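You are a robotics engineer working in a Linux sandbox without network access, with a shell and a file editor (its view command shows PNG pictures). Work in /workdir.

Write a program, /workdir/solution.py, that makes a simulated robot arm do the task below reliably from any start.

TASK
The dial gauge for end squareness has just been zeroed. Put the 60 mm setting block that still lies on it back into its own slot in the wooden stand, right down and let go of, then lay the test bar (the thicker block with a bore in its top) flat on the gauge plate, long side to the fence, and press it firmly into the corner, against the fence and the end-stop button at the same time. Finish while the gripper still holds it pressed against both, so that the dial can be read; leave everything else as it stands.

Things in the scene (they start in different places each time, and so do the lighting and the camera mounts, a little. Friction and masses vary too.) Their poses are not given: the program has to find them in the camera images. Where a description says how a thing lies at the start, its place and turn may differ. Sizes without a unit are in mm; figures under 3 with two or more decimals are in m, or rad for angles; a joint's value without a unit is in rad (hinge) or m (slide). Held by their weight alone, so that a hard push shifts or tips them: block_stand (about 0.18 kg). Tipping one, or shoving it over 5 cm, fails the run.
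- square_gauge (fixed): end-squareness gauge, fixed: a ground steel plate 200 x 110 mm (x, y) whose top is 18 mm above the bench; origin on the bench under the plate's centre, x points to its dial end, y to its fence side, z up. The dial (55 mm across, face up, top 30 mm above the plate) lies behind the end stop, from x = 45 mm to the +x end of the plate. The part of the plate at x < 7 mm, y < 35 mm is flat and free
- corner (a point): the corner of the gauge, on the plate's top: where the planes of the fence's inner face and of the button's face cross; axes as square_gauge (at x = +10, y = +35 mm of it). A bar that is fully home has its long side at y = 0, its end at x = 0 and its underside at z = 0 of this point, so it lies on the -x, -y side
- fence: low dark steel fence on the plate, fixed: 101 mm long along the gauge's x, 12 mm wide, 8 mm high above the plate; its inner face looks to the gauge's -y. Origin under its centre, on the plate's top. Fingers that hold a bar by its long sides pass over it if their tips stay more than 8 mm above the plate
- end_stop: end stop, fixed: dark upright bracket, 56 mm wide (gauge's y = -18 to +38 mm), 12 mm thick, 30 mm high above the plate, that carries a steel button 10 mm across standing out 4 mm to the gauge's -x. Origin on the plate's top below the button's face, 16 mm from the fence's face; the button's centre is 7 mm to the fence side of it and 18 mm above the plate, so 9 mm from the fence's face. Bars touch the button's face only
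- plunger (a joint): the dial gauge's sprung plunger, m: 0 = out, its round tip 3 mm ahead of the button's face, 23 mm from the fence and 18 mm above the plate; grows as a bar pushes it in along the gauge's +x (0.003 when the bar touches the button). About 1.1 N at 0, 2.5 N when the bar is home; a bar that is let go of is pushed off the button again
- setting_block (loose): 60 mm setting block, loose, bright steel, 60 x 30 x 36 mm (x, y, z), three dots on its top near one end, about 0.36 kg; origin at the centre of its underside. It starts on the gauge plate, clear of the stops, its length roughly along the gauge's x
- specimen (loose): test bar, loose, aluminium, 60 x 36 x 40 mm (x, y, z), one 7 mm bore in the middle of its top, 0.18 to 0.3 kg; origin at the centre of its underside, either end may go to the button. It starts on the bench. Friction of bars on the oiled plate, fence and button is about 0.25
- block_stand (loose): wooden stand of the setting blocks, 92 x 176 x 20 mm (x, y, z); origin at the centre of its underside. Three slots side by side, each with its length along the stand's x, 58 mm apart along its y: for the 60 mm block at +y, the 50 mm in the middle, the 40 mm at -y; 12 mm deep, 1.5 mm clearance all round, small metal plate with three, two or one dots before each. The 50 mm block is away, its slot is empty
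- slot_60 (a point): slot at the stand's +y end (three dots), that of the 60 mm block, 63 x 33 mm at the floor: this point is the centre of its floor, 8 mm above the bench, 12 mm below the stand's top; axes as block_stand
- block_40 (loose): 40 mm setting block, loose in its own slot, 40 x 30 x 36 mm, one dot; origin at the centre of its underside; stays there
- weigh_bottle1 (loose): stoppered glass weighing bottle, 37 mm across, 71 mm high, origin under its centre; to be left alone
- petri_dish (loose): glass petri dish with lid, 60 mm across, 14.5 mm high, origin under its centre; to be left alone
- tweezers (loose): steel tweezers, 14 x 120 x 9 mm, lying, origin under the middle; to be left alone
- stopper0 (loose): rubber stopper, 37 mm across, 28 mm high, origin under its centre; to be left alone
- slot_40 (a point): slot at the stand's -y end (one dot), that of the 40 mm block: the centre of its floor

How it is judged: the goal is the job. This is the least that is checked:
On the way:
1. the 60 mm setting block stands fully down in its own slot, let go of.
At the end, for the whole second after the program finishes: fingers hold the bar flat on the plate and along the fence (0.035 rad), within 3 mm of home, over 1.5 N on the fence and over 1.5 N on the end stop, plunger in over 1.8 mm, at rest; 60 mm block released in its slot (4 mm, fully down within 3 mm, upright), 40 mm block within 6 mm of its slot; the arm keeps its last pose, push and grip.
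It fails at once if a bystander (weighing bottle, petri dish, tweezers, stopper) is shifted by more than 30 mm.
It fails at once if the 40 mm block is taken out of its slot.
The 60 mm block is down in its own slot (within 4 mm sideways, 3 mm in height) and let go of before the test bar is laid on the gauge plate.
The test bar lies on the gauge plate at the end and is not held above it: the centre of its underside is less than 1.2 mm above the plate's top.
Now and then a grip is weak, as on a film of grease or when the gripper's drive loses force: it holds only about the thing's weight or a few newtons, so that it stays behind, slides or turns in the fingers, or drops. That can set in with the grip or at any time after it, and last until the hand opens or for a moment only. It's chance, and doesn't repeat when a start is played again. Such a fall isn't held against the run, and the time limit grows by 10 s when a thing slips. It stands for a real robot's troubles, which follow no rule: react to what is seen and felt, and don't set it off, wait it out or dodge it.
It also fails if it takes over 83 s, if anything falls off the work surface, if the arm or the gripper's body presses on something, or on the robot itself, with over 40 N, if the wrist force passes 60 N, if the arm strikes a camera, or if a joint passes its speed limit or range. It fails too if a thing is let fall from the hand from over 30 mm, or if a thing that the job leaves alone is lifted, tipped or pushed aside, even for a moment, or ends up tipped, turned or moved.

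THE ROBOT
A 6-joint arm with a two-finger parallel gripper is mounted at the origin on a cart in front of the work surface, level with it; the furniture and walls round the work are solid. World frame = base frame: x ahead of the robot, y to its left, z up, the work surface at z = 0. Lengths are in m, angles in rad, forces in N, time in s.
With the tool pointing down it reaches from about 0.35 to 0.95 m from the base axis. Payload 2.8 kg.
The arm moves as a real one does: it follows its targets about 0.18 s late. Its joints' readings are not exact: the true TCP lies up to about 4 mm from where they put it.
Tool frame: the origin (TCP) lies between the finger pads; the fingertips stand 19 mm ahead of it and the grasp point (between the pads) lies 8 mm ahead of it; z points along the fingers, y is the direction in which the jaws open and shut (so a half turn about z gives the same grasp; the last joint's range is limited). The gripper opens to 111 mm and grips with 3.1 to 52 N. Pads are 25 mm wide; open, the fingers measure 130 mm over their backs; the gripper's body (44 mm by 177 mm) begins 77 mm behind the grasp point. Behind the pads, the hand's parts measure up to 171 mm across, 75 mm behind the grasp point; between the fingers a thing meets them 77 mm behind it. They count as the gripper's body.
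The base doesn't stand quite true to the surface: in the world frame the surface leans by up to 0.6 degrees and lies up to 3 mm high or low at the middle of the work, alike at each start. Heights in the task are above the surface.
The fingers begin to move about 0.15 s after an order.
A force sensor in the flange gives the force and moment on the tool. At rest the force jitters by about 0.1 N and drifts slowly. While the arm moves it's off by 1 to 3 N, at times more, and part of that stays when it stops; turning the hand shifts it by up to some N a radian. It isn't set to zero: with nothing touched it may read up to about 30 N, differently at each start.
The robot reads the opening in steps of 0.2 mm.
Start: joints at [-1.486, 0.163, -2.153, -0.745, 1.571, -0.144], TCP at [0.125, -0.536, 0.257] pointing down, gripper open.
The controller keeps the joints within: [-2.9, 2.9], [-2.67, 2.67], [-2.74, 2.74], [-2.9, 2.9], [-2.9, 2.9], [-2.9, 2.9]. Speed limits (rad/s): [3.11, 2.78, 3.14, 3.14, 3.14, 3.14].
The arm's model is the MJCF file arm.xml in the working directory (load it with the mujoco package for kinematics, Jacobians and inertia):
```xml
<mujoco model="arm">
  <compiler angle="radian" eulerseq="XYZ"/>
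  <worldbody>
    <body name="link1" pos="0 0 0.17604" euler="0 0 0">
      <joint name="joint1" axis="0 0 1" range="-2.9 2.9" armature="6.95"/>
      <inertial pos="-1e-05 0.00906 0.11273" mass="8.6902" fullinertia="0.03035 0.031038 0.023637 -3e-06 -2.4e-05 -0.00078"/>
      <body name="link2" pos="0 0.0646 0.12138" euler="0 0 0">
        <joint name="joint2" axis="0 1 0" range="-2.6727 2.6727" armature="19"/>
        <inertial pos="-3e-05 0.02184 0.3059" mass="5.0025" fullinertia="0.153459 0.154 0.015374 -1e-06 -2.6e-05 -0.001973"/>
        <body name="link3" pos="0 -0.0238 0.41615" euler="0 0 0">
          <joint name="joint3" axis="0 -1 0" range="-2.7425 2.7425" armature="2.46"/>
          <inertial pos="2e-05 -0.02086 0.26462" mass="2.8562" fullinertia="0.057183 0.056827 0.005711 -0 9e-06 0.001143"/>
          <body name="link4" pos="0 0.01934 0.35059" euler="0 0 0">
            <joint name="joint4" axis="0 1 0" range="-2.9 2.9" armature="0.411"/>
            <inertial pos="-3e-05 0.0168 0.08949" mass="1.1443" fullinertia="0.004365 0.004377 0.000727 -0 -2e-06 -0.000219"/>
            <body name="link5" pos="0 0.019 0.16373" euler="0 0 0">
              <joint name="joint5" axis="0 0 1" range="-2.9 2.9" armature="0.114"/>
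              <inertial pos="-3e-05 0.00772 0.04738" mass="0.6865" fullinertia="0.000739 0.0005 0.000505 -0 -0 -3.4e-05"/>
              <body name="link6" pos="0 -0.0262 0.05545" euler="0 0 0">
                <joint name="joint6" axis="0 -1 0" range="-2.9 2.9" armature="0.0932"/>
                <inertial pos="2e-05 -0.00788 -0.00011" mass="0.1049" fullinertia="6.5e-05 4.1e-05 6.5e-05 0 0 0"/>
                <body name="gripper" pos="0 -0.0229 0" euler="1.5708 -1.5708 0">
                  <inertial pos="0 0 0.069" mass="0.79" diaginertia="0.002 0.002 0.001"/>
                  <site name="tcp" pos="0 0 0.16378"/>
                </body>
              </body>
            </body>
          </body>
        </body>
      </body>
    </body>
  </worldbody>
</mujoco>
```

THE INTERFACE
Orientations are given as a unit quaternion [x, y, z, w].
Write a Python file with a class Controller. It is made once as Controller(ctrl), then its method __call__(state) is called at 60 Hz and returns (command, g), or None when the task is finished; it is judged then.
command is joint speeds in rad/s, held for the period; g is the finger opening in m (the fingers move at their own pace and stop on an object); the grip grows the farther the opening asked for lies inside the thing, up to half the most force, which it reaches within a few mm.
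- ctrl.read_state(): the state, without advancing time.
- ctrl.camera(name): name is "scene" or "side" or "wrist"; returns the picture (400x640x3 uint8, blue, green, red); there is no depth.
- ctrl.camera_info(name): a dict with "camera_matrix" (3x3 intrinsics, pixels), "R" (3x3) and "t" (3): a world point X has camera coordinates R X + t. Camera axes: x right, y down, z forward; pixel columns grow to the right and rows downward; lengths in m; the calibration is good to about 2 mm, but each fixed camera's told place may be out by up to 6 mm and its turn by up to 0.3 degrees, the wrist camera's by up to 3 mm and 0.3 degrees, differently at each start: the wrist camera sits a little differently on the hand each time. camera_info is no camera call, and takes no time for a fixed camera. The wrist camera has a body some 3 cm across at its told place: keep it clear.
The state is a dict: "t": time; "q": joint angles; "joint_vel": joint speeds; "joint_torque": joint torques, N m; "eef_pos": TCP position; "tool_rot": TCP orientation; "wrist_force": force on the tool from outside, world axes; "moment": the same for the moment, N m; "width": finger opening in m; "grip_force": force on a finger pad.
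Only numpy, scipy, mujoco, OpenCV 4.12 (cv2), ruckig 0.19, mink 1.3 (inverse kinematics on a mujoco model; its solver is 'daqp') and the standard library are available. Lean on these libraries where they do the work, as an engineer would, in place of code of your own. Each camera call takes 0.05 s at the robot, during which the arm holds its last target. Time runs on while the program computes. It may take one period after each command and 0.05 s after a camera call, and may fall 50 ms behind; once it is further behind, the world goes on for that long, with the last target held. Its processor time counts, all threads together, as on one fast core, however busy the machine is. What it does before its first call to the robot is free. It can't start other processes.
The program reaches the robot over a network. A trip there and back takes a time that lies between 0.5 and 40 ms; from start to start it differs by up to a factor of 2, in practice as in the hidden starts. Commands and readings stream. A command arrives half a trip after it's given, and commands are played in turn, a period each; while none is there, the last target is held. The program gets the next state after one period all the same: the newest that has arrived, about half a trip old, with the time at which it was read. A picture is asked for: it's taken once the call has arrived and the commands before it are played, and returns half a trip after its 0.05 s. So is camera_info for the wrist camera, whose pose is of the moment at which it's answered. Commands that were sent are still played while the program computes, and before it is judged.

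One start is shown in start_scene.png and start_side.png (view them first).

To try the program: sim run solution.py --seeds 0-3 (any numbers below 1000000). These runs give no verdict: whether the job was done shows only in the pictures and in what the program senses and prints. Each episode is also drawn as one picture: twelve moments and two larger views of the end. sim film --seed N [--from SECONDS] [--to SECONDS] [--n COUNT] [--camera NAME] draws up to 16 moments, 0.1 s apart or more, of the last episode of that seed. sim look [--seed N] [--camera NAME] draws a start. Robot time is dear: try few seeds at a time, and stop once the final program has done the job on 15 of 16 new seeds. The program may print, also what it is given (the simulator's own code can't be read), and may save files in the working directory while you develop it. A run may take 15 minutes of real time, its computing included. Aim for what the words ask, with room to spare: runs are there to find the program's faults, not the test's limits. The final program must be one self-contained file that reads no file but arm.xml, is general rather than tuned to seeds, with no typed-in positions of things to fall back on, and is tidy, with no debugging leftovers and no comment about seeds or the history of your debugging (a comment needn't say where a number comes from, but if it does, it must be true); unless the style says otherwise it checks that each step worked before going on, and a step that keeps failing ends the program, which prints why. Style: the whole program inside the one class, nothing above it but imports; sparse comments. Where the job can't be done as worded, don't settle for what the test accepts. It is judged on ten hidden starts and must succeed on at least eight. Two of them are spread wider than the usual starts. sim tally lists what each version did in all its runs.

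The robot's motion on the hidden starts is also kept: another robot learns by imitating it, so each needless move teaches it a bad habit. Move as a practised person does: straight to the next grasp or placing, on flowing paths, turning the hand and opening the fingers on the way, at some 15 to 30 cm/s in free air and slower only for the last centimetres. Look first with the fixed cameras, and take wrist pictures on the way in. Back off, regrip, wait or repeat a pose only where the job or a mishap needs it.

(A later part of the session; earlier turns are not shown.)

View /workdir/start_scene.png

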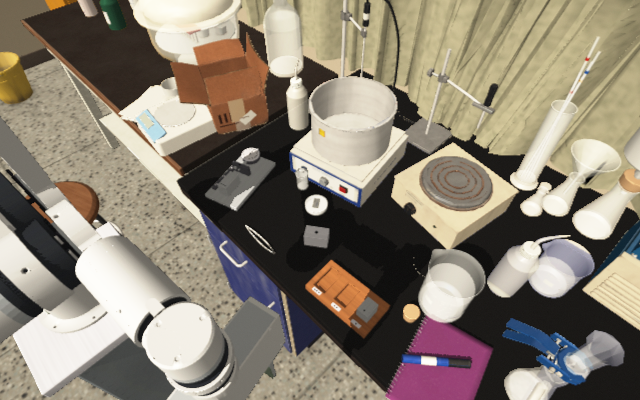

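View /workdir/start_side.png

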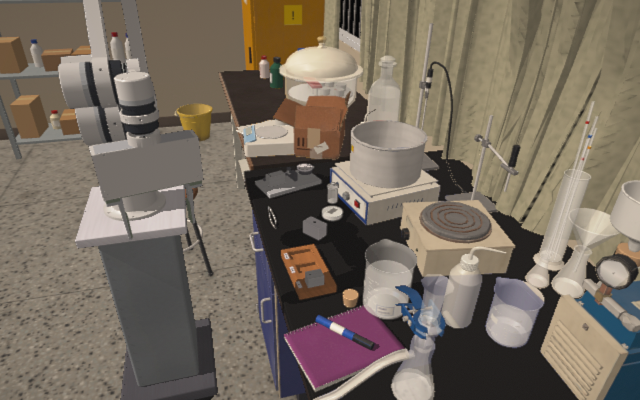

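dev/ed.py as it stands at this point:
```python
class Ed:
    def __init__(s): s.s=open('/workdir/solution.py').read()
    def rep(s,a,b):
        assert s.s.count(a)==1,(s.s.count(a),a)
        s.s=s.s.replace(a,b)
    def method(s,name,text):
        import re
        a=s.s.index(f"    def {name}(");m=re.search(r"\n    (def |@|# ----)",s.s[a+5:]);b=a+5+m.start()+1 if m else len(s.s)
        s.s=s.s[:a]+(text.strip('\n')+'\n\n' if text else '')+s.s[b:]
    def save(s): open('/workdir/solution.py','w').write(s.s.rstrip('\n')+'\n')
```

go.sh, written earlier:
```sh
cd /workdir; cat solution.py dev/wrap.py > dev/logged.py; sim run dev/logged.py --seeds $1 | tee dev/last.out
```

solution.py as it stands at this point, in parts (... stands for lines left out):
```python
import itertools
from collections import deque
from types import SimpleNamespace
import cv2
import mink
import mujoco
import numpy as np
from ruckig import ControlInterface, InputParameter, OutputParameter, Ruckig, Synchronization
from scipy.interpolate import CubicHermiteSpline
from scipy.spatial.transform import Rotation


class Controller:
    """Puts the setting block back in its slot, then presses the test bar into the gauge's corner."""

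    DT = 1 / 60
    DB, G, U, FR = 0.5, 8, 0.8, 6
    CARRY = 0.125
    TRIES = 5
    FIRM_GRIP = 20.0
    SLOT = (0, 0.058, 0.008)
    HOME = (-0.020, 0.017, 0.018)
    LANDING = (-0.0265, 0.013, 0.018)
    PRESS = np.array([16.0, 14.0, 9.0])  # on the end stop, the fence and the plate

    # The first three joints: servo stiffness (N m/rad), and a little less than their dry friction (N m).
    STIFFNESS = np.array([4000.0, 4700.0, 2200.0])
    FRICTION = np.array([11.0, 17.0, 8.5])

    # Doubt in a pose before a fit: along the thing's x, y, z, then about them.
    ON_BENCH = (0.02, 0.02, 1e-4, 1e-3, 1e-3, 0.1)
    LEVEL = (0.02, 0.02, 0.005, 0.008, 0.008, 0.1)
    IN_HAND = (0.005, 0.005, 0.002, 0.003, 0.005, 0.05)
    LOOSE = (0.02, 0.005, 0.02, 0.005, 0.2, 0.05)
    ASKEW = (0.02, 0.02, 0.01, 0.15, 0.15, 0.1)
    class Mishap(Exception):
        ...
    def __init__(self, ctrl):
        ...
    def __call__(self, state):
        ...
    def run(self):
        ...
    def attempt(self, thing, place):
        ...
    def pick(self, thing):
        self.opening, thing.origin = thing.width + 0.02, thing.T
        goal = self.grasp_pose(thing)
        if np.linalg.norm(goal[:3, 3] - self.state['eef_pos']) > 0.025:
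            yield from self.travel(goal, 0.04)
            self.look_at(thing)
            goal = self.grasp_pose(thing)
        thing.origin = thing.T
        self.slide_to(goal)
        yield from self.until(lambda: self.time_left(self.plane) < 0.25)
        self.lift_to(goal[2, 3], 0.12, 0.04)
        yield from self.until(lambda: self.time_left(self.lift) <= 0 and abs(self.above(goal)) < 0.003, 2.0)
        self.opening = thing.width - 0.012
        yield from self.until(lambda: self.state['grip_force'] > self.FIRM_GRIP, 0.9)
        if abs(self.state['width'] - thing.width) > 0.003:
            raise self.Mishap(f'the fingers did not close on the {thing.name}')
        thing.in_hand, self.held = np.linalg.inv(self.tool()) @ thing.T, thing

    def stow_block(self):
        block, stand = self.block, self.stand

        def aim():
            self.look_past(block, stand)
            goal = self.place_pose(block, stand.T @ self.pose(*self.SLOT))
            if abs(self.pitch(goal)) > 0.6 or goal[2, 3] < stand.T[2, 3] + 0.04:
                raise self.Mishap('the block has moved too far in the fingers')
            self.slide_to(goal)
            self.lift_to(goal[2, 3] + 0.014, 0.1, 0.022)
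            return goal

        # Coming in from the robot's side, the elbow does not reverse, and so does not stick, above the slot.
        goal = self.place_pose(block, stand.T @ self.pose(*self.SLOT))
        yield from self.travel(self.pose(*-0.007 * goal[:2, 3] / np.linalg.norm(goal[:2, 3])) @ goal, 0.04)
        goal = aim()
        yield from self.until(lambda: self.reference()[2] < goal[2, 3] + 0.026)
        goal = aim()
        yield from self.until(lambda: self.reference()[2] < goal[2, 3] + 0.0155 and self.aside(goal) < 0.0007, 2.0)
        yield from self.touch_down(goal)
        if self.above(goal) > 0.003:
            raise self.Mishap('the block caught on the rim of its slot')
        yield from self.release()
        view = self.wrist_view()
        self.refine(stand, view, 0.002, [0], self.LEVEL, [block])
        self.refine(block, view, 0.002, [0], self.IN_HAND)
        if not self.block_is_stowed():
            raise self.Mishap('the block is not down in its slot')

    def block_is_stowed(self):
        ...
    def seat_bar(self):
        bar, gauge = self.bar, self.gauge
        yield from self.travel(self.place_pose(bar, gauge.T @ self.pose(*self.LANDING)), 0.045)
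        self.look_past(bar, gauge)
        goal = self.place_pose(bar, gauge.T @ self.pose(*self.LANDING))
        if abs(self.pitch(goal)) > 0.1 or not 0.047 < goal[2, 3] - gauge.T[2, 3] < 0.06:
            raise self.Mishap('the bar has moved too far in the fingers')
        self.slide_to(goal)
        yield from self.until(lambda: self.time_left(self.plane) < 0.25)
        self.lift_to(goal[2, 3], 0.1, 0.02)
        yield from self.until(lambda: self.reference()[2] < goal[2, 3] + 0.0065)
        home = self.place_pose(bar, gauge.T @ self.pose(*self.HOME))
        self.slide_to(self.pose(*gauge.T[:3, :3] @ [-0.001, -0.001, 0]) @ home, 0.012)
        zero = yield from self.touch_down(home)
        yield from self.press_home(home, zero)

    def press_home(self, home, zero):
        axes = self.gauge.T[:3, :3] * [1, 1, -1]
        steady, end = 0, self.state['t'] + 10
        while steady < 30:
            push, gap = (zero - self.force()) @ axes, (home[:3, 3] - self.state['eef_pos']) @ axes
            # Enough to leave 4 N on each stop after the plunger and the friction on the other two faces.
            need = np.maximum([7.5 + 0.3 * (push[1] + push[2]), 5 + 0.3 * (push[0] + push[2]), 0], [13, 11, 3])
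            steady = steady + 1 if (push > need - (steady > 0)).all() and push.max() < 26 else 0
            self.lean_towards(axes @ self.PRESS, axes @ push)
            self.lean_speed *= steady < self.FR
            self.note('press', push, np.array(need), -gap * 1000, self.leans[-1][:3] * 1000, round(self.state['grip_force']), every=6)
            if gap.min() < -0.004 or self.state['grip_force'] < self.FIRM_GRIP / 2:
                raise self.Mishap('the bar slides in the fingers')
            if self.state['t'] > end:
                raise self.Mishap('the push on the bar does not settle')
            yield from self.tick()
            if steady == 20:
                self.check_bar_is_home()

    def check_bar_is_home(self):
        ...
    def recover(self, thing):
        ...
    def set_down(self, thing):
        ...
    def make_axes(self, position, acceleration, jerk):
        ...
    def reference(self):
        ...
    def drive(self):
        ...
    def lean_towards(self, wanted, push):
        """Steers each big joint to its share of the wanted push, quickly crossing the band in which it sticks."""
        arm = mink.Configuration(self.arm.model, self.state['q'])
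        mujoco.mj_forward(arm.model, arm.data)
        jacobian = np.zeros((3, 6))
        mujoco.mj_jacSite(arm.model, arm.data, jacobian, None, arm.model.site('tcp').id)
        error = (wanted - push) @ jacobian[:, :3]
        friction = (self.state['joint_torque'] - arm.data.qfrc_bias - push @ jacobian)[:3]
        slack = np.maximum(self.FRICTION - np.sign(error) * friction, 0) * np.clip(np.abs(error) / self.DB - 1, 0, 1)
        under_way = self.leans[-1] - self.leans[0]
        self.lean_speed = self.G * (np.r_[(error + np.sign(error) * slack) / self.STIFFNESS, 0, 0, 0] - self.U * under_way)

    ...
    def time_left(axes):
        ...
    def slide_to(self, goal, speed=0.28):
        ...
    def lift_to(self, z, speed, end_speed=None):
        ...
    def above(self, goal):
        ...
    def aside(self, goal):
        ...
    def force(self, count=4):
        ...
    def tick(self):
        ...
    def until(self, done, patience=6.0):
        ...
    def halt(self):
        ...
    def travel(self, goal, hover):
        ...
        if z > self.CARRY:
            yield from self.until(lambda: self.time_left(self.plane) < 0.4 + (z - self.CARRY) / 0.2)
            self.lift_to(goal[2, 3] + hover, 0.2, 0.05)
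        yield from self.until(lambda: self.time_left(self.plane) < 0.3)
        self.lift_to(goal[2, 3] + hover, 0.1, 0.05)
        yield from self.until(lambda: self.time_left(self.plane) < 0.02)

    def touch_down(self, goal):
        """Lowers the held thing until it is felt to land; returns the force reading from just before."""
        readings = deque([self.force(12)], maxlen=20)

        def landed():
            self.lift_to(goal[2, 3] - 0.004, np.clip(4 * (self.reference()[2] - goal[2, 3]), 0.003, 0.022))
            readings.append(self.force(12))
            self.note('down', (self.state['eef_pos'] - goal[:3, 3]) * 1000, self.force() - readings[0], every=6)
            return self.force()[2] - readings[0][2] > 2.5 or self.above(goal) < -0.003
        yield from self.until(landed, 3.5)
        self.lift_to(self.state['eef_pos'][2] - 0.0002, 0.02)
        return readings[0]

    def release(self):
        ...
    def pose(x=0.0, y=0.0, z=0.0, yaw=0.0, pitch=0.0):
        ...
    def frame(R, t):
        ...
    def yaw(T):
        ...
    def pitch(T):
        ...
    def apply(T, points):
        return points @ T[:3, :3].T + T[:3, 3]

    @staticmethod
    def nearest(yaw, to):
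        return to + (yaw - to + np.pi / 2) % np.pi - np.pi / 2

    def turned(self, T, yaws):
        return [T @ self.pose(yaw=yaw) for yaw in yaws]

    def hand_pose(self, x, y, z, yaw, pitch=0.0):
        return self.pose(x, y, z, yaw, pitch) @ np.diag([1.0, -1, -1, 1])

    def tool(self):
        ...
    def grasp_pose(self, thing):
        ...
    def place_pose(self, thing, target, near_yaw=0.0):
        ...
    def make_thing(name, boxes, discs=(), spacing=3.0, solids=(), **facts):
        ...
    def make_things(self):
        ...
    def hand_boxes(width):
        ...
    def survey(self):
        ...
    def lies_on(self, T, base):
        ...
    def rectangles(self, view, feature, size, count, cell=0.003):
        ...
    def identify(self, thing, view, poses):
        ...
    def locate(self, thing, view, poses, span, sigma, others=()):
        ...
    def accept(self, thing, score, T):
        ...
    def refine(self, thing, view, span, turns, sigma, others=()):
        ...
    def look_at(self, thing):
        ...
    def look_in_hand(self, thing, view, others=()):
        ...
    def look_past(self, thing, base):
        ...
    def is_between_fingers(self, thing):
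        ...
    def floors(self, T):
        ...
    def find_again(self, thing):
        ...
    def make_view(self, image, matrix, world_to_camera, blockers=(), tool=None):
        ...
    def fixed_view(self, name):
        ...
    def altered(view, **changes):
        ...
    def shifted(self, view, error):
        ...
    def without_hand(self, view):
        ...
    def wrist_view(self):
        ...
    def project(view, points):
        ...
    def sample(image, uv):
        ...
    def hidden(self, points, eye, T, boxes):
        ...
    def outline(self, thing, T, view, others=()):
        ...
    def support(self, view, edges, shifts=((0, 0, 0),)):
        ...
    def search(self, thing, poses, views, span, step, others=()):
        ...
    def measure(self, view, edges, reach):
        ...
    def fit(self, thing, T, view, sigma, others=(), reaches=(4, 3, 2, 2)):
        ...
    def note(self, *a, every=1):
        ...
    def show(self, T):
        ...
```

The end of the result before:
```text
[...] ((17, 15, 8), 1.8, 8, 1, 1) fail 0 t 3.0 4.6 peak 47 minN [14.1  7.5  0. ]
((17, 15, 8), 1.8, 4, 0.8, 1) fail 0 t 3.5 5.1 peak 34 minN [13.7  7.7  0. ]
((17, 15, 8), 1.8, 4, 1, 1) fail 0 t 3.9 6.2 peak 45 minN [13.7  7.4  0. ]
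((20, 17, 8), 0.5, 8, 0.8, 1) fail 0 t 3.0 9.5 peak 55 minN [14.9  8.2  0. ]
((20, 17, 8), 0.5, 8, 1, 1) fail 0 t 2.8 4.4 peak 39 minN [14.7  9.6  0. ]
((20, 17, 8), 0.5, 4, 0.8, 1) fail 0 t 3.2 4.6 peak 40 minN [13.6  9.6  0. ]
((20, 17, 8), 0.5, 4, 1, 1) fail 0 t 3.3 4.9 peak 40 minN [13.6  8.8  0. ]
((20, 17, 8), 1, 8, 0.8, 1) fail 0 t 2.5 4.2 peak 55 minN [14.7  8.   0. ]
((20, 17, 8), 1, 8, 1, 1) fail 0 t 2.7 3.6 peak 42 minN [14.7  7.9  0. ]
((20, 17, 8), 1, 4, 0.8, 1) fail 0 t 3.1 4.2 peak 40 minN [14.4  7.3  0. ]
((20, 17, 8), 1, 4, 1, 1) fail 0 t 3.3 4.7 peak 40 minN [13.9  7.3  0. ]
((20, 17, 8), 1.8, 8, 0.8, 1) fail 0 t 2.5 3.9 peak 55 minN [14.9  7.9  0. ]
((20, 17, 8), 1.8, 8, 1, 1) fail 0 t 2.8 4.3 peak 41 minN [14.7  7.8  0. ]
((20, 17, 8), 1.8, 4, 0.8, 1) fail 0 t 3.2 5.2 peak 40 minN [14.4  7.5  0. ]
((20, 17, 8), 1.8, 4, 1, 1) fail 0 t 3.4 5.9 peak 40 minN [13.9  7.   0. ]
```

```bash
cd /workdir; python - <<'E'
import sys;sys.path.insert(0,'dev')
from ed import Ed
e=Ed()
e.rep("self.DB","1.3");e.rep("self.G * (","7 * (");e.rep("self.U *","0.8 *");e.rep("    DB, G, U, FR = 0.5, 8, 0.8, 6\n","")
e.rep("self.lean_speed *= steady < self.FR","self.lean_speed *= steady == 0")
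e.rep("[16.0, 14.0, 9.0]","[17.0, 15.0, 8.0]")
e.save()
E
cat > dev/sh.sh <<'E'
for f in $(grep -o '/workdir/dev/runs/[0-9]*' dev/last.out); do echo == $f; grep -v -E "${1:-^0.00}" $f.txt | head -${2:-110}; done
E
bash dev/go.sh 1-2; bash dev/sh.sh
```

```text
seed 1: ran (21.17 s, 0.35 s of it while the program computed)
  peaks (forces smoothed over 0.04 s; joint_speed as a share of its limit): {'wrist_N': 27.07, 'joint_speed': 0.42}
  printed:
    /workdir/dev/runs/235659639
    Done: the block is in its slot and the bar is pressed home.
seed 2: ran (21.18 s, 0.38 s of it while the program computed)
  peaks (forces smoothed over 0.04 s; joint_speed as a share of its limit): {'wrist_N': 24.87, 'joint_speed': 0.53}
  printed:
    /workdir/dev/runs/235659708
    Done: the block is in its slot and the bar is pressed home.
seed 1 drawn, picture: /workdir/pics/film_22_1.png
seed 2 drawn, picture: /workdir/pics/film_22_2.png
2 run
== /workdir/dev/runs/235659639
2.27 refine gauge 0.64 [ 502.7 -433.5   -5.4    0.2    0.1   15.7] [-0.6  3.9 -5.4  0.2  0.1  0.2]
2.27 refine block 0.6 [ 448.1 -441.4   12.7    0.2    0.1   13.2] [-3.6 -1.1 -0.   0.   0.   0.9]
6.53 refine stand 0.76 [436.8  35.5  -0.3   0.    0.2  -2.7] [-0.7 -1.6 -0.3 -0.   0.2  0.6]
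6.53 in hand 0.72
6.53 refine block 0.72 [435.4  83.8  87.3   0.2  -0.1  -2.7] [-0.6  3.1 -0.4  0.   0.  -0.1]
7.08 refine stand 0.64 [436.9  35.3  -1.3   0.    0.3  -2.6] [ 0.1 -0.1 -0.9  0.   0.2  0.1]
7.08 in hand 0.67
7.08 refine block 0.67 [438.2  93.4  42.6   0.1   0.4  -2.9] [0.1 0.  0.1 0.  0.1 0. ]
7.52 down [ 0.6  0.2 20.2] [-0.1  0.3  0. ]
7.62 down [ 0.5  0.2 17.6] [ 0.1  0.3 -0.6]
7.72 down [ 0.6  0.2 15.4] [ 0.8 -0.2 -0.1]
7.82 down [ 0.6  0.2 13.2] [ 0.5 -0.1  0.6]
7.92 down [ 0.6  0.2 10.9] [ 0.4 -0.3 -0.1]
8.02 down [0.6 0.2 8.7] [ 0.6 -0.2  0.7]
8.12 down [0.5 0.2 6.4] [-0.4  0.5  0.2]
8.22 down [0.4 0.2 4.4] [ 0.3  0.6 -0.7]
8.32 down [0.4 0.2 2.9] [-0.7  0.2 -0.3]
8.42 down [0.5 0.2 2.2] [-0.4 -0.  -0. ]
8.52 down [0.6 0.2 1.7] [-0.3 -0.3 -0.2]
8.62 down [0.6 0.2 1.3] [-0.5 -0.2  0. ]
8.72 down [0.6 0.2 1. ] [-0.3  0.   0.1]
8.82 down [0.6 0.2 0.7] [-0.2  0.2  0. ]
8.92 down [0.6 0.2 0.3] [-0.4  0.   0.4]
9.02 down [ 0.5  0.2 -0. ] [ 0.1  0.  -0.1]
9.12 down [ 0.7  0.2 -0.2] [-0.4 -0.3  2.6]
9.42 refine stand 0.8 [436.9  35.3  -0.5   0.    0.6  -2.6] [ 0.  -0.   0.8 -0.   0.3  0. ]
9.42 refine block 0.62 [441.2  93.3   7.5   0.2   0.1  -2.6] [ 0.8 -0.1  0.9  0.   0.   0. ]
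9.42 in slot [ 1.5  0.1 -0.   0.1 -0.5  0. ]
11.29 refine bar 0.77 [ 439.6 -188.6   -4.3    0.    -0.1   48.3] [-5.3  0.2 -4.3  0.  -0.1  0. ]
14.59 refine gauge 0.63 [ 502.7 -434.1   -5.9    0.2    0.2   15.7] [-0.2 -0.6 -0.5  0.   0.   0. ]
14.59 in hand 0.7
14.59 refine bar 0.7 [ 473.4 -419.4   92.3   -0.5   -0.4   16.9] [ 0.1  1.8  0.6  0.  -0.  -0.2]
15.43 down [-5.1 -5.7 12.1] [ 0.3 -0.4  0.7]
15.53 down [-4.8 -6.   9.3] [-0.1 -0.2  0.6]
15.62 down [-4.7 -6.1  7.1] [-0.6 -0.2  0.1]
15.72 down [-4.7 -6.2  5.2] [-0.6  0.   0.3]
15.82 down [-4.7 -6.2  3.6] [-0.5  0.8 -0.6]
15.93 down [-4.6 -6.2  2.6] [-0.7  0.6 -0.4]
16.02 down [-4.  -5.7  2. ] [-0.5 -0.4  0.5]
16.12 down [-2.5 -4.1  1.5] [-0.5 -1.2  0.4]
16.23 down [-1.4 -2.8  1.2] [-1.5 -1.2  0.7]
16.32 down [-0.9 -2.3  0.8] [-1.2 -0.5  0.6]
16.43 down [-0.6 -2.1  0.7] [-2.1 -0.2  2.8]
16.43 press [ 2.1 -0.4  2.8] [13. 11.  3.] [-1.1 -1.9 -0.7] [0. 0. 0.] 26
16.52 press [ 2.7 -0.8  5.1] [13. 11.  3.] [-0.9 -2.  -0.6] [ 1.9  0.5 -6.6] 26
16.62 press [3.8 0.7 7.5] [13. 11.  3.] [-0.6 -1.9 -0.6] [ 2.8  0.7 -8.7] 26
16.73 press [7.1 1.9 7.8] [13. 11.  3.] [-0.5 -1.8 -0.6] [ 3.3  0.8 -8. ] 26
16.82 press [8.9 2.5 8.2] [13. 11.  3.] [-0.5 -1.8 -0.6] [ 4.   1.2 -9. ] 26
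16.93 press [10.2  2.8  8.4] [13. 11.  3.] [-0.5 -1.7 -0.6] [  4.7   1.4 -10. ] 26
17.02 press [11.8  3.3  8.9] [13.  11.2  3. ] [-0.5 -1.7 -0.6] [  5.1   1.4 -10.2] 26
17.12 press [12.8  4.  10.1] [13.  11.9  3. ] [-0.5 -1.6 -0.6] [  5.6   1.5 -10.8] 26
17.23 press [13.2  4.7 15.8] [13.6 13.7  3. ] [-0.5 -1.5 -0.6] [  6.   -0.5 -11. ] 26
17.32 press [13.8  5.5 17.7] [14.4 14.5  3. ] [-0.4 -1.4 -0.6] [  6.4  -2.9 -10.9] 26
17.43 press [14.6  5.8 18.3] [14.8 14.9  3. ] [-0.4 -1.4 -0.6] [  6.7  -2.9 -11. ] 26
17.52 press [15.2  6.2 18.7] [15.  15.2  3. ] [-0.4 -1.4 -0.6] [  7.   -3.2 -11.1] 26
17.62 press [16.   6.4 18.8] [15.1 15.5  3. ] [-0.4 -1.4 -0.6] [  7.3  -4.1 -11.1] 26
17.73 press [16.8  6.2 19.1] [15.1 15.7  3. ] [-0.4 -1.4 -0.6] [  7.5  -4.3 -11.1] 26
17.82 press [17.2  6.4 19.3] [15.2 15.9  3. ] [-0.4 -1.4 -0.6] [  7.7  -4.5 -11.2] 26
17.93 press [17.6  6.8 19.4] [15.4 16.1  3. ] [-0.4 -1.3 -0.6] [  7.9  -5.  -11.2] 26
18.02 press [18.2  6.4 19.8] [15.3 16.4  3. ] [-0.4 -1.3 -0.6] [  8.1  -5.3 -11.3] 26
18.12 press [18.5  6.8 19.9] [15.5 16.5  3. ] [-0.4 -1.3 -0.6] [  8.2  -5.6 -11.3] 26
18.23 press [19.   7.1 19.7] [15.5 16.6  3. ] [-0.4 -1.3 -0.6] [  8.3  -6.  -11.4] 26
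18.32 press [19.2  7.4 19.8] [15.7 16.7  3. ] [-0.4 -1.3 -0.6] [  8.5  -6.4 -11.4] 26
18.43 press [19.4  7.5 19.9] [15.7 16.8  3. ] [-0.4 -1.3 -0.6] [  8.6  -6.7 -11.4] 26
18.52 press [19.4  6.3 16.6] [14.4 15.8  3. ] [-0.4 -1.  -0.6] [  8.7  -7.  -11.5] 26
18.62 press [18.7  5.9 14.5] [13.6 15.   3. ] [-0.4 -0.6 -0.6] [  8.9  -7.1 -12. ] 26
18.73 press [18.5  7.6 13.5] [13.8 14.6  3. ] [-0.4 -0.5 -0.6] [  9.   -7.2 -12.3] 26
18.82 press [18.1  9.  13.2] [14.2 14.4  3. ] [-0.4 -0.5 -0.6] [  9.1  -7.3 -12.5] 26
18.93 press [17.7 10.3 11.8] [14.1 13.8  3. ] [-0.4 -0.4 -0.7] [  9.2  -7.4 -12.6] 26
19.02 press [17.4 11.5 11. ] [14.2 13.5  3. ] [-0.4 -0.4 -0.7] [  9.3  -7.5 -12.7] 26
19.12 press [17.4 12.4 10.2] [14.3 13.3  3. ] [-0.4 -0.4 -0.7] [  9.3  -7.5 -12.8] 26
19.23 press [17.2 12.6 10. ] [14.3 13.2  3. ] [-0.4 -0.4 -0.7] [  9.4  -7.6 -12.8] 26
19.32 press [17.  13.3  9.4] [14.3 12.9  3. ] [-0.4 -0.4 -0.7] [  9.4  -7.6 -12.9] 26
19.43 press [16.9 13.6  9.1] [14.3 12.8  3. ] [-0.4 -0.4 -0.7] [  9.4  -7.6 -12.9] 26
19.52 press [16.8 13.8  9. ] [14.3 12.7  3. ] [-0.4 -0.4 -0.7] [  9.4  -7.6 -12.9] 26
19.69 refine gauge 0.54 [ 502.8 -434.3   -6.     0.1    0.1   15.7] [ 0.1 -0.2 -0.1 -0.1 -0.  -0. ]
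19.69 in hand 0.72
19.69 refine bar 0.72 [ 478.3 -424.    12.8   -0.2    0.4   15.9] [-0.2 -0.  -0.1  0.   0.  -0.1]
19.69 home [-0.9 -0.5  0.7 -0.3  0.3  0.2]
19.69 press [16.9 13.9  9. ] [14.4 12.8  3. ] [-0.4 -0.4 -0.7] [  9.4  -7.6 -12.9] 26
19.79 press [16.9 13.8  8.9] [14.3 12.7  3. ] [-0.4 -0.4 -0.7] [  9.4  -7.6 -12.9] 26
== /workdir/dev/runs/235659708
3.56 refine gauge 0.67 [504.1  55.2  -3.1   0.3   0.3 -13.9] [ 2.8 -4.2 -3.1  0.3  0.3  0.6]
3.56 refine block 0.47 [461.4  70.9  15.2   0.3   0.3 -15.6] [-0.9 -2.4 -0.  -0.  -0.   5.2]
7.39 refine stand 0.68 [ 437.4 -382.8   -4.6    0.     0.   -15.1] [ 1.   0.  -4.6  0.   0.   0.6]
7.39 in hand 0.7
7.39 refine block 0.7 [ 448.8 -315.2   87.6    0.     0.1  -16. ] [-0.3  0.4  0.1 -0.   0.1 -0.3]
7.98 refine stand 0.59 [ 437.1 -382.5   -4.7    0.     0.3  -15.1] [-0.3  0.2 -0.2 -0.   0.2 -0. ]
7.98 in hand 0.69
7.98 refine block 0.69 [ 451.8 -326.4   37.7    0.3    0.6  -15.1] [ 0.   0.  -0.1 -0.   0.   0.1]
8.65 down [ 0.2 -0.5 15. ] [-0.4 -0.3 -0.3]
8.75 down [ 0.2 -0.5 14.3] [-0.5  0.  -0.4]
8.85 down [ 0.5 -0.8 13.8] [-0.2 -0.3  0.4]
8.95 down [ 0.5 -0.8 11.9] [0.2 0.4 0. ]
9.05 down [ 0.3 -0.6  9.2] [-0.4  0.3  0.4]
9.15 down [ 0.2 -0.5  6.8] [-0.1  0.2  0.2]
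9.25 down [ 0.2 -0.5  4.7] [-0.2  0.1 -0.6]
9.35 down [ 0.2 -0.5  3.2] [-0.1 -0.2 -0.2]
9.45 down [ 0.2 -0.5  2.4] [-0.2  0.1  0.2]
9.55 down [ 0.3 -0.6  1.9] [-0.4 -0.1  0.5]
9.65 down [ 0.3 -0.6  1.5] [-0.4  0.1  0.8]
9.75 down [ 0.3 -0.6  1.2] [-0.2 -0.1  0.8]
9.85 down [ 0.3 -0.6  0.8] [-0.1 -0.1  0.1]
9.95 down [ 0.3 -0.6  0.5] [-0.   0.1 -0.4]
10.05 down [ 0.3 -0.6  0.2] [-0.   0.1 -0.2]
10.15 down [ 0.3 -0.6 -0.2] [ 0.2 -0.2 -0.8]
10.25 down [ 0.3 -0.6 -0.5] [ 0.1 -0.3 -0.4]
10.35 down [ 0.3 -0.6 -0.8] [ 0.4 -0.1 -0.6]
10.45 down [ 0.3 -0.6 -1.1] [ 0.1 -0.  -0.2]
10.55 down [ 0.3 -0.6 -1.4] [ 0.   0.1 -0.3]
10.65 down [ 0.4 -0.7 -1.5] [-0.5  0.4  2.3]
10.97 refine stand 0.76 [ 437.2 -382.7   -4.7    0.     0.2  -15.2] [ 0.2 -0.1  0.1  0.  -0.1 -0.1]
10.97 refine block 0.55 [ 453.1 -327.7    2.3    0.2    0.4  -15.1] [ 0.4 -0.2  0.5  0.   0.   0.1]
10.97 in slot [ 0.8 -0.8 -1.   0.2  0.2  0.1]
12.49 refine bar 0.8 [ 465.9 -202.8   -4.8    0.     0.    47.7] [-1.3 -1.5 -4.8  0.   0.   0.8]
15.93 refine gauge 0.63 [503.7  54.5  -2.9   0.3   0.4 -14. ] [-0.2 -0.8  0.2  0.   0.1 -0.1]
15.93 in hand 0.66
15.93 refine bar 0.66 [481.8  64.7  91.3   0.2  -0.4 -12. ] [-0.8 -0.5  0.2 -0.  -0.  -0.3]
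16.76 down [-7.  -2.8 11.5] [-0.2 -0.5  0.2]
16.86 down [-6.6 -2.8  8.9] [-0.1 -0.3  0.4]
16.96 down [-6.2 -2.2  6.9] [ 0.  -0.1  1.1]
17.06 down [-5.4 -1.8  5. ] [ 0.5  0.2 -0.1]
17.16 down [-4.4 -1.6  3.4] [-0.   0.7 -0. ]
17.26 down [-3.4 -1.3  2.4] [-0.8  1.  -0.4]
17.36 down [-2.1 -1.1  2. ] [-1.9  0.9  0. ]
17.46 down [-0.7 -0.8  2. ] [-2.6  0.3 -0.5]
17.56 down [-0.6 -0.6  1.5] [-4.4  0.9  0.4]
17.66 down [-0.6 -0.6  1.1] [-3.7  0.7  0.6]
17.76 press [5.  0.9 8.7] [13. 11.  3.] [-0.4 -0.7 -0.8] [ 0.2 -1.6  0.8] 26
17.86 press [ 8.8  1.1 15.7] [13.  12.3  3. ] [-0.3 -0.7 -0.7] [ 0.7 -5.9  2.6] 26
17.96 press [12.3  2.1 15.5] [13.  13.3  3. ] [-0.3 -0.7 -0.7] [ 1.1 -6.1  3.2] 26
18.06 press [14.2  2.9 13.8] [13.  13.4  3. ] [-0.3 -0.6 -0.7] [ 1.4 -5.   3.6] 26
18.16 press [12.4  6.9  9.1] [13.  11.4  3. ] [-0.3 -0.4 -0.7] [ 1.7 -5.8  4.3] 26
18.26 press [11.7  8.3  9.2] [13.  11.3  3. ] [-0.3 -0.4 -0.7] [ 1.8 -6.1  4.8] 26
18.36 press [13.7  8.7  9.5] [13. 12.  3.] [-0.2 -0.4 -0.7] [ 1.9 -5.9  5.3] 26
18.46 press [17.8  9.6 10.8] [13.6 13.6  3. ] [-0.2 -0.4 -0.7] [ 2.2 -6.1  5.2] 26
18.56 press [18.1  9.6 10.5] [13.5 13.6  3. ] [-0.2 -0.4 -0.7] [ 2.4 -6.2  5.3] 26
18.66 press [17.9  9.5 10.6] [13.5 13.6  3. ] [-0.2 -0.4 -0.7] [ 2.6 -6.2  5.5] 26
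18.76 press [18.1  9.4 10.7] [13.5 13.6  3. ] [-0.2 -0.4 -0.7] [ 2.8 -6.3  5.6] 26
18.86 press [16.8  9.9 10.1] [13.5 13.1  3. ] [-0.2 -0.4 -0.7] [ 3.  -6.4  5.7] 26
18.96 press [19.1 12.2  9.5] [14.  13.6  3. ] [-0.2 -0.3 -0.7] [ 3.1 -6.5  5.8] 26
19.06 press [18.2 12.5  9.1] [14.  13.2  3. ] [-0.2 -0.3 -0.7] [ 3.2 -6.5  5.6] 26
19.16 press [17.9 12.5  8.9] [13.9 13.   3. ] [-0.2 -0.3 -0.7] [ 3.3 -6.5  5.7] 26
19.26 press [17.7 12.6  8.9] [13.9 13.   3. ] [-0.2 -0.3 -0.7] [ 3.4 -6.5  5.7] 26
19.36 press [17.3 12.7  8.5] [13.9 12.7  3. ] [-0.2 -0.3 -0.7] [ 3.4 -6.5  5.7] 26
19.46 press [16.8 12.9  8.3] [13.8 12.5  3. ] [-0.2 -0.3 -0.7] [ 3.4 -6.5  5.7] 26
19.56 press [16.8 12.6  8.3] [13.8 12.5  3. ] [-0.2 -0.3 -0.7] [ 3.4 -6.5  5.7] 26
19.70 refine gauge 0.55 [503.9  54.3  -2.6   0.3   0.4 -13.8] [ 0.2 -0.2  0.3 -0.   0.   0.1]
19.70 in hand 0.65
19.70 refine bar 0.65 [488.1  75.4  15.6  -0.   -0.2 -14.1] [-0.2  0.  -0.4 -0.   0.  -0.2]
19.70 home [-0.5 -0.1  0.1 -0.3 -0.6 -0.2]
19.73 press [16.8 12.9  8.2] [13.8 12.5  3. ] [-0.2 -0.3 -0.7] [ 3.4 -6.5  5.7] 26
19.83 press [16.9 12.8  8.3] [13.8 12.6  3. ] [-0.2 -0.3 -0.7] [ 3.4 -6.5  5.7] 26
```

```bash
cd /workdir; python - <<'E'
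import sys;sys.path.insert(0,'dev')
from ed import Ed
e=Ed()
e.rep("np.clip(4 * (self.reference()[2] - goal[2, 3]), 0.003, 0.022))","np.clip(5 * (self.reference()[2] - goal[2, 3]), creep, 0.022))")
e.rep("def touch_down(self, goal):","def touch_down(self, goal, creep=0.006):")
e.rep("self.touch_down(home)","self.touch_down(home, 0.003)")
e.rep('''            self.slide_to(goal)
            self.lift_to(goal[2, 3] + 0.014''','''            self.slide_to(self.inward(goal, 0.0005))
            self.lift_to(goal[2, 3] + 0.014''')
e.rep("self.pose(*-0.007 * goal[:2, 3] / np.linalg.norm(goal[:2, 3])) @ goal","self.inward(goal, 0.007)")
e.rep("    def turned(","    def inward(self, T, distance):\n        return self.pose(*-distance * T[:2, 3] / np.linalg.norm(T[:2, 3])) @ T\n\n    def turned(")
e.save()
E
bash dev/go.sh 3-6; bash dev/sh.sh '^0.00|press|down|in hand'; for f in $(grep -o '/workdir/dev/runs/[0-9]*' dev/last.out); do grep down $f.txt | awk 'NR%3==1' | head -5;  grep press $f.txt | sed -n '1p;$p'; done
```

```text
seed 3: ran (21.37 s, 0.41 s of it while the program computed)
  peaks (forces smoothed over 0.04 s; joint_speed as a share of its limit): {'wrist_N': 30.65, 'joint_speed': 0.54}
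  printed:
    /workdir/dev/runs/236149907
    Done: the block is in its slot and the bar is pressed home.
seed 4: ran (19.53 s, 0.36 s of it while the program computed)
  peaks (forces smoothed over 0.04 s; joint_speed as a share of its limit): {'wrist_N': 32.59, 'joint_speed': 0.35}
  printed:
    /workdir/dev/runs/236149795
    Done: the block is in its slot and the bar is pressed home.
seed 5: ran (21.03 s, 0.35 s of it while the program computed)
  peaks (forces smoothed over 0.04 s; joint_speed as a share of its limit): {'wrist_N': 31.65, 'joint_speed': 0.53}
  printed:
    /workdir/dev/runs/236149403
    Done: the block is in its slot and the bar is pressed home.
seed 6: ran (20.07 s, 0.33 s of it while the program computed)
  peaks (forces smoothed over 0.04 s; joint_speed as a share of its limit): {'wrist_N': 31.55, 'joint_speed': 0.49}
  printed:
    /workdir/dev/runs/236148424
    Done: the block is in its slot and the bar is pressed home.
seed 3 drawn, picture: /workdir/pics/film_26_3.png
seed 4 drawn, picture: /workdir/pics/film_26_4.png
seed 5 drawn, picture: /workdir/pics/film_26_5.png
seed 6 drawn, picture: /workdir/pics/film_26_6.png
4 run
== /workdir/dev/runs/236149907
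2.47 refine gauge 0.63 [ 561.4 -442.    -5.     0.2    0.2    3. ] [ 1.6  1.1 -5.   0.2  0.2 -0.1]
2.47 refine block 0.34 [ 507.9 -441.5   13.2    0.2    0.2    2.2] [-1.5 -2.6 -0.   0.   0.  -0.9]
6.58 refine stand 0.69 [471.    0.4   0.1  -0.    0.2 -11.4] [ 1.   0.5  0.1 -0.   0.2  0.4]
6.58 refine block 0.55 [482.9  46.   90.1   0.4  -0.5 -11.1] [-0.2  0.2  0.4  0.   0.  -0.1]
7.21 refine stand 0.56 [471.2   0.3  -0.1  -0.    0.2 -11.4] [ 0.3 -0.  -0.2 -0.   0.1  0. ]
7.21 refine block 0.63 [477.3  56.7  41.    0.2   0.7 -11.8] [ 0.1 -0.   0.2  0.   0.  -0. ]
9.22 refine stand 0.81 [471.1   0.2  -0.1  -0.    0.7 -11.3] [-0.1 -0.2 -0.  -0.   0.4  0. ]
9.22 refine block 0.56 [481.4  57.4   8.7   0.3   0.1 -11.3] [-1.7 -0.1  1.1 -0.   0.   0. ]
9.22 in slot [-1.2  0.1  0.9  0.3 -0.5  0. ]
11.33 refine bar 0.8 [ 569.2 -275.5   -4.    -0.    -0.2   98. ] [-0.9 -1.7 -4.  -0.  -0.2  0.6]
14.67 refine gauge 0.57 [ 561.6 -442.2   -5.5    0.2    0.3    3.1] [ 0.2 -0.3 -0.5  0.   0.1  0. ]
14.67 refine bar 0.58 [ 538.6 -422.9   93.8    0.5    0.2  179.2] [ 0.8 -1.   0.3  0.  -0.  -0.1]
19.89 refine gauge 0.52 [ 561.6 -442.6   -5.1    0.1    0.3    3.2] [-0.  -0.4  0.4 -0.1 -0.   0.1]
19.89 refine bar 0.61 [ 540.  -427.2   13.9    0.6   -0.7 -176.7] [ 0.2  0.   0.1  0.  -0.   0. ]
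19.89 home [  -0.8   -0.4    0.9    0.7   -0.5 -179.8]
== /workdir/dev/runs/236149795
3.48 refine gauge 0.63 [547.8  18.   -5.2   0.2   0.2 -14.1] [ 6.8  1.7 -5.2  0.2  0.2  1. ]
3.48 refine block 0.52 [504.3  37.9  13.    0.1   0.2 -14.8] [-1.  -1.2 -0.  -0.   0.  -0.7]
7.24 refine stand 0.75 [ 515.2 -386.5   -6.7    0.1    0.1  -10.7] [-0.6 -0.9 -6.7  0.1  0.1  0.5]
7.24 refine block 0.74 [ 523.1 -315.5   88.1   -0.2   -0.2  -11. ] [-0.3  1.4 -0.2  0.   0.   0.3]
7.87 refine stand 0.53 [ 515.  -386.6   -6.8    0.     0.2  -10.6] [-0.2 -0.2 -0.1 -0.   0.1  0.1]
7.87 refine block 0.71 [ 525.  -328.6   34.5    0.2    0.5  -10.6] [-0.1  0.  -0.2  0.   0.   0.1]
10.18 refine stand 0.75 [ 515.1 -386.8   -6.8    0.     0.4  -10.8] [ 0.1 -0.1 -0.   0.   0.2 -0.1]
10.18 refine block 0.6 [ 526.9 -330.6   -0.1    0.     0.2  -10.6] [ 0.8 -0.5  0.3  0.  -0.   0.1]
10.18 in slot [ 0.9 -0.6 -1.4  0.  -0.2  0.2]
11.72 refine bar 0.85 [ 427.6 -163.3   -6.3   -0.    -0.2  133.4] [ 1.8  1.2 -6.3 -0.  -0.2 -0.5]
14.98 refine gauge 0.64 [548.2  18.4  -5.8   0.3   0.2 -13.9] [ 0.4  0.5 -0.7  0.1  0.   0.2]
14.98 refine bar 0.67 [523.   29.7  91.2  -0.1   0.4 163.6] [-0.8 -0.7 -0.4  0.  -0.1 -0. ]
18.04 refine gauge 0.56 [548.   17.3  -5.2   0.2   0.3 -14. ] [ 0.  -1.1  0.6 -0.   0.1 -0.1]
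18.04 refine bar 0.65 [532.4  38.3  13.6   0.2  -0.1 166.1] [-0.1  0.   0.2  0.  -0.  -0. ]
18.04 home [  -0.3   -0.3    0.6    0.4    0.2 -179.9]
== /workdir/dev/runs/236149403
2.48 refine gauge 0.67 [ 542.5 -387.3   -7.     0.1    0.2   -7.3] [ 2.8  0.  -7.   0.1  0.2  0.1]
2.48 refine block 0.44 [ 503.5 -376.2   11.2    0.1    0.3   -8.6] [-2.2  0.1 -0.   0.  -0.  -1.2]
6.53 refine stand 0.83 [518.   42.2  -1.2   0.    0.2 -15.5] [ 0.9 -0.8 -1.2  0.   0.2  0.3]
6.53 refine block 0.71 [524.8  89.6  87.1   0.2   0.1 -15.6] [-0.6 -0.4 -0.5 -0.  -0.  -0.1]
7.08 refine stand 0.53 [517.9  42.2  -1.6  -0.    0.3 -15.5] [-0.1 -0.  -0.4 -0.   0.2  0. ]
7.08 refine block 0.73 [532.1  97.5  41.4   0.1   0.4 -15.8] [-0.1  0.  -0.3 -0.  -0.  -0. ]
9.40 refine stand 0.69 [518.   42.3  -1.7  -0.1   0.8 -15.6] [ 0.1  0.2 -0.1 -0.   0.5 -0.1]
9.40 refine block 0.59 [534.5  98.    4.2   0.2   0.2 -15.4] [ 0.6  0.1 -0.   0.   0.   0.1]
9.40 in slot [ 0.8  0.  -2.   0.3 -0.7  0.2]
11.55 refine bar 0.72 [ 459.6 -247.1   -5.5    0.    -0.1   65.4] [ 0.6  2.  -5.5  0.  -0.1  0.7]
14.75 refine gauge 0.62 [ 542.7 -387.4   -7.5    0.2    0.3   -7.3] [ 0.1 -0.  -0.4  0.1  0.   0. ]
14.75 refine bar 0.71 [ 516.9 -368.4   92.4   -0.4   -0.8   -3.9] [-0.5 -0.8 -0.2  0.  -0.  -0.2]
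19.55 refine gauge 0.53 [ 542.6 -387.6   -7.5    0.1    0.3   -7.3] [-0.1 -0.2 -0.  -0.1  0.   0. ]
19.55 refine bar 0.66 [ 524.3 -368.4   11.2   -0.5    0.1   -7.2] [-0.2  0.  -0.4 -0.   0.  -0.2]
19.55 home [-0.7 -0.3  0.6 -0.5 -0.2  0.1]
== /workdir/dev/runs/236148424
3.27 refine gauge 0.65 [510.8  -9.8  -0.7   0.2   0.2  -4. ] [-1.7 -3.8 -0.7  0.2  0.2  0.5]
3.27 refine block 0.58 [457.7  -5.6  17.4   0.2   0.2 -10. ] [-0.8 -2.2 -0.  -0.   0.   4.3]
6.66 refine stand 0.74 [ 547.4 -325.3   -1.8    0.1    0.2   -5.5] [-0.1 -0.  -1.8  0.1  0.2  0.5]
6.66 refine block 0.74 [ 540.6 -256.1   86.3    0.    -0.    -6.9] [ 0.1 -0.2 -0.4 -0.   0.  -0.4]
7.22 refine stand 0.58 [ 547.3 -325.5   -1.9    0.1    0.2   -5.5] [-0.1 -0.3 -0.2  0.   0.1  0.1]
7.22 refine block 0.65 [ 551.6 -266.9   41.2    0.2    0.4   -5.7] [-0.1  0.  -0.3 -0.  -0.  -0.1]
9.51 refine stand 0.79 [ 547.3 -325.7   -2.     0.1    0.3   -5.5] [ 0.1 -0.1 -0.1 -0.   0.1 -0. ]
9.51 refine block 0.61 [ 553.8 -268.3    4.6    0.1    0.2   -5.3] [ 0.6 -0.3  0.   0.   0.   0.1]
9.51 in slot [ 0.9 -0.3 -1.4  0.1 -0.1  0.2]
11.21 refine bar 0.81 [ 423.5 -162.3   -2.5    0.    -0.2   98.6] [ 1.8  0.6 -2.5  0.  -0.2  0.5]
14.49 refine gauge 0.64 [511.   -9.5  -1.1   0.2   0.2  -3.7] [ 0.2  0.4 -0.4 -0.   0.   0.3]
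14.49 refine bar 0.6 [485.   -1.6  90.1   0.1   0.2 172.6] [-0.5 -0.3 -0.4  0.  -0.  -0. ]
18.57 refine gauge 0.56 [511.2 -10.6  -1.    0.3   0.2  -3.9] [ 0.2 -1.1  0.2  0.   0.  -0.2]
18.57 refine bar 0.61 [491.8   7.4  17.1   0.5  -0.2 176.3] [-0.1  0.   0.   0.  -0.  -0.1]
18.57 home [  -0.7   -0.3   -0.1    0.7    0.  -179.7]
7.67 down [-0.1 -0.1 19.1] [0.  0.1 0.2]
7.97 down [ 0.1 -0.1 12.3] [-0.2  0.2  0.3]
8.28 down [ 0.1 -0.1  5.6] [-0.2  0.4 -0.3]
8.57 down [ 0.  -0.1  1.5] [ 0.2  0.3 -0.4]
8.88 down [ 0.1 -0.1 -0.1] [-0.2  0.6 -0.1]
16.38 press [2.6 0.4 1.8] [13. 11.  3.] [-1.2 -2.3 -1. ] [ 1.4  0.3 -4.1] 26
19.96 press [17.  15.2  3.4] [13.1 11.1  3. ] [-0.4 -0.4 -1.1] [ 10.5  -8.5 -11.8] 26
8.35 down [ 0.1 -0.2 18.9] [-0.4  0.7  0.2]
8.65 down [ 0.  -0.1 12. ] [-0.1 -1.2 -0.3]
8.95 down [ 0.  -0.1  5.3] [ 0.5 -0.   0.7]
9.25 down [-0.  -0.1  1.6] [0.1 0.5 0.6]
9.55 down [ 0.  -0.1 -0.1] [ 0.1 -0.2  0.2]
16.70 press [8.  5.9 8.8] [13. 11.  3.] [-0.5 -1.3 -1. ] [ 0.2 -0.3  0.6] 26
18.18 press [13.9 11.3  5.8] [13. 11.  3.] [-0.5 -1.2 -1.1] [ 2.2 -7.1  3.6] 26
7.58 down [ 0.2 -0.1 18.3] [-0.   0.2 -0.2]
7.88 down [ 0.1 -0.1 11.4] [-0.  -0.1 -0.5]
8.18 down [ 0.  -0.1  4.8] [0.1 0.3 0.7]
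8.48 down [ 0.1 -0.1  1.4] [ 0.3 -0.1  0. ]
8.78 down [ 0.1 -0.1 -0.3] [ 0.1 -0.   0.2]
16.48 press [5.6 0.3 7.6] [13. 11.  3.] [-0.6 -1.8 -1. ] [1.2 0.1 0.1] 26
19.65 press [17.3 13.6  9.9] [14.5 13.2  3. ] [-0.4 -0.1 -0.9] [10.  -7.5 -9.7] 26
7.72 down [ 0.2  0.  18.8] [0.3 0.9 0.4]
8.02 down [ 0.1  0.  12. ] [-0.2  0.1  0.1]
8.32 down [0.1 0.1 5.3] [-0.   0.1 -0.6]
8.62 down [0.1 0.1 1.6] [0.2 0.7 0.5]
8.92 down [ 0.1  0.  -0.1] [-0.1 -0.4  0.2]
16.46 press [ 6.8  3.3 13.7] [13.  11.1  3. ] [-0.6 -1.3  0.1] [ 0.5 -2.3  1.2] 26
18.64 press [16.7 12.1  5.8] [13.  11.8  3. ] [-0.5 -1.1 -0.1] [ 4.8 -5.5  2.9] 26
```

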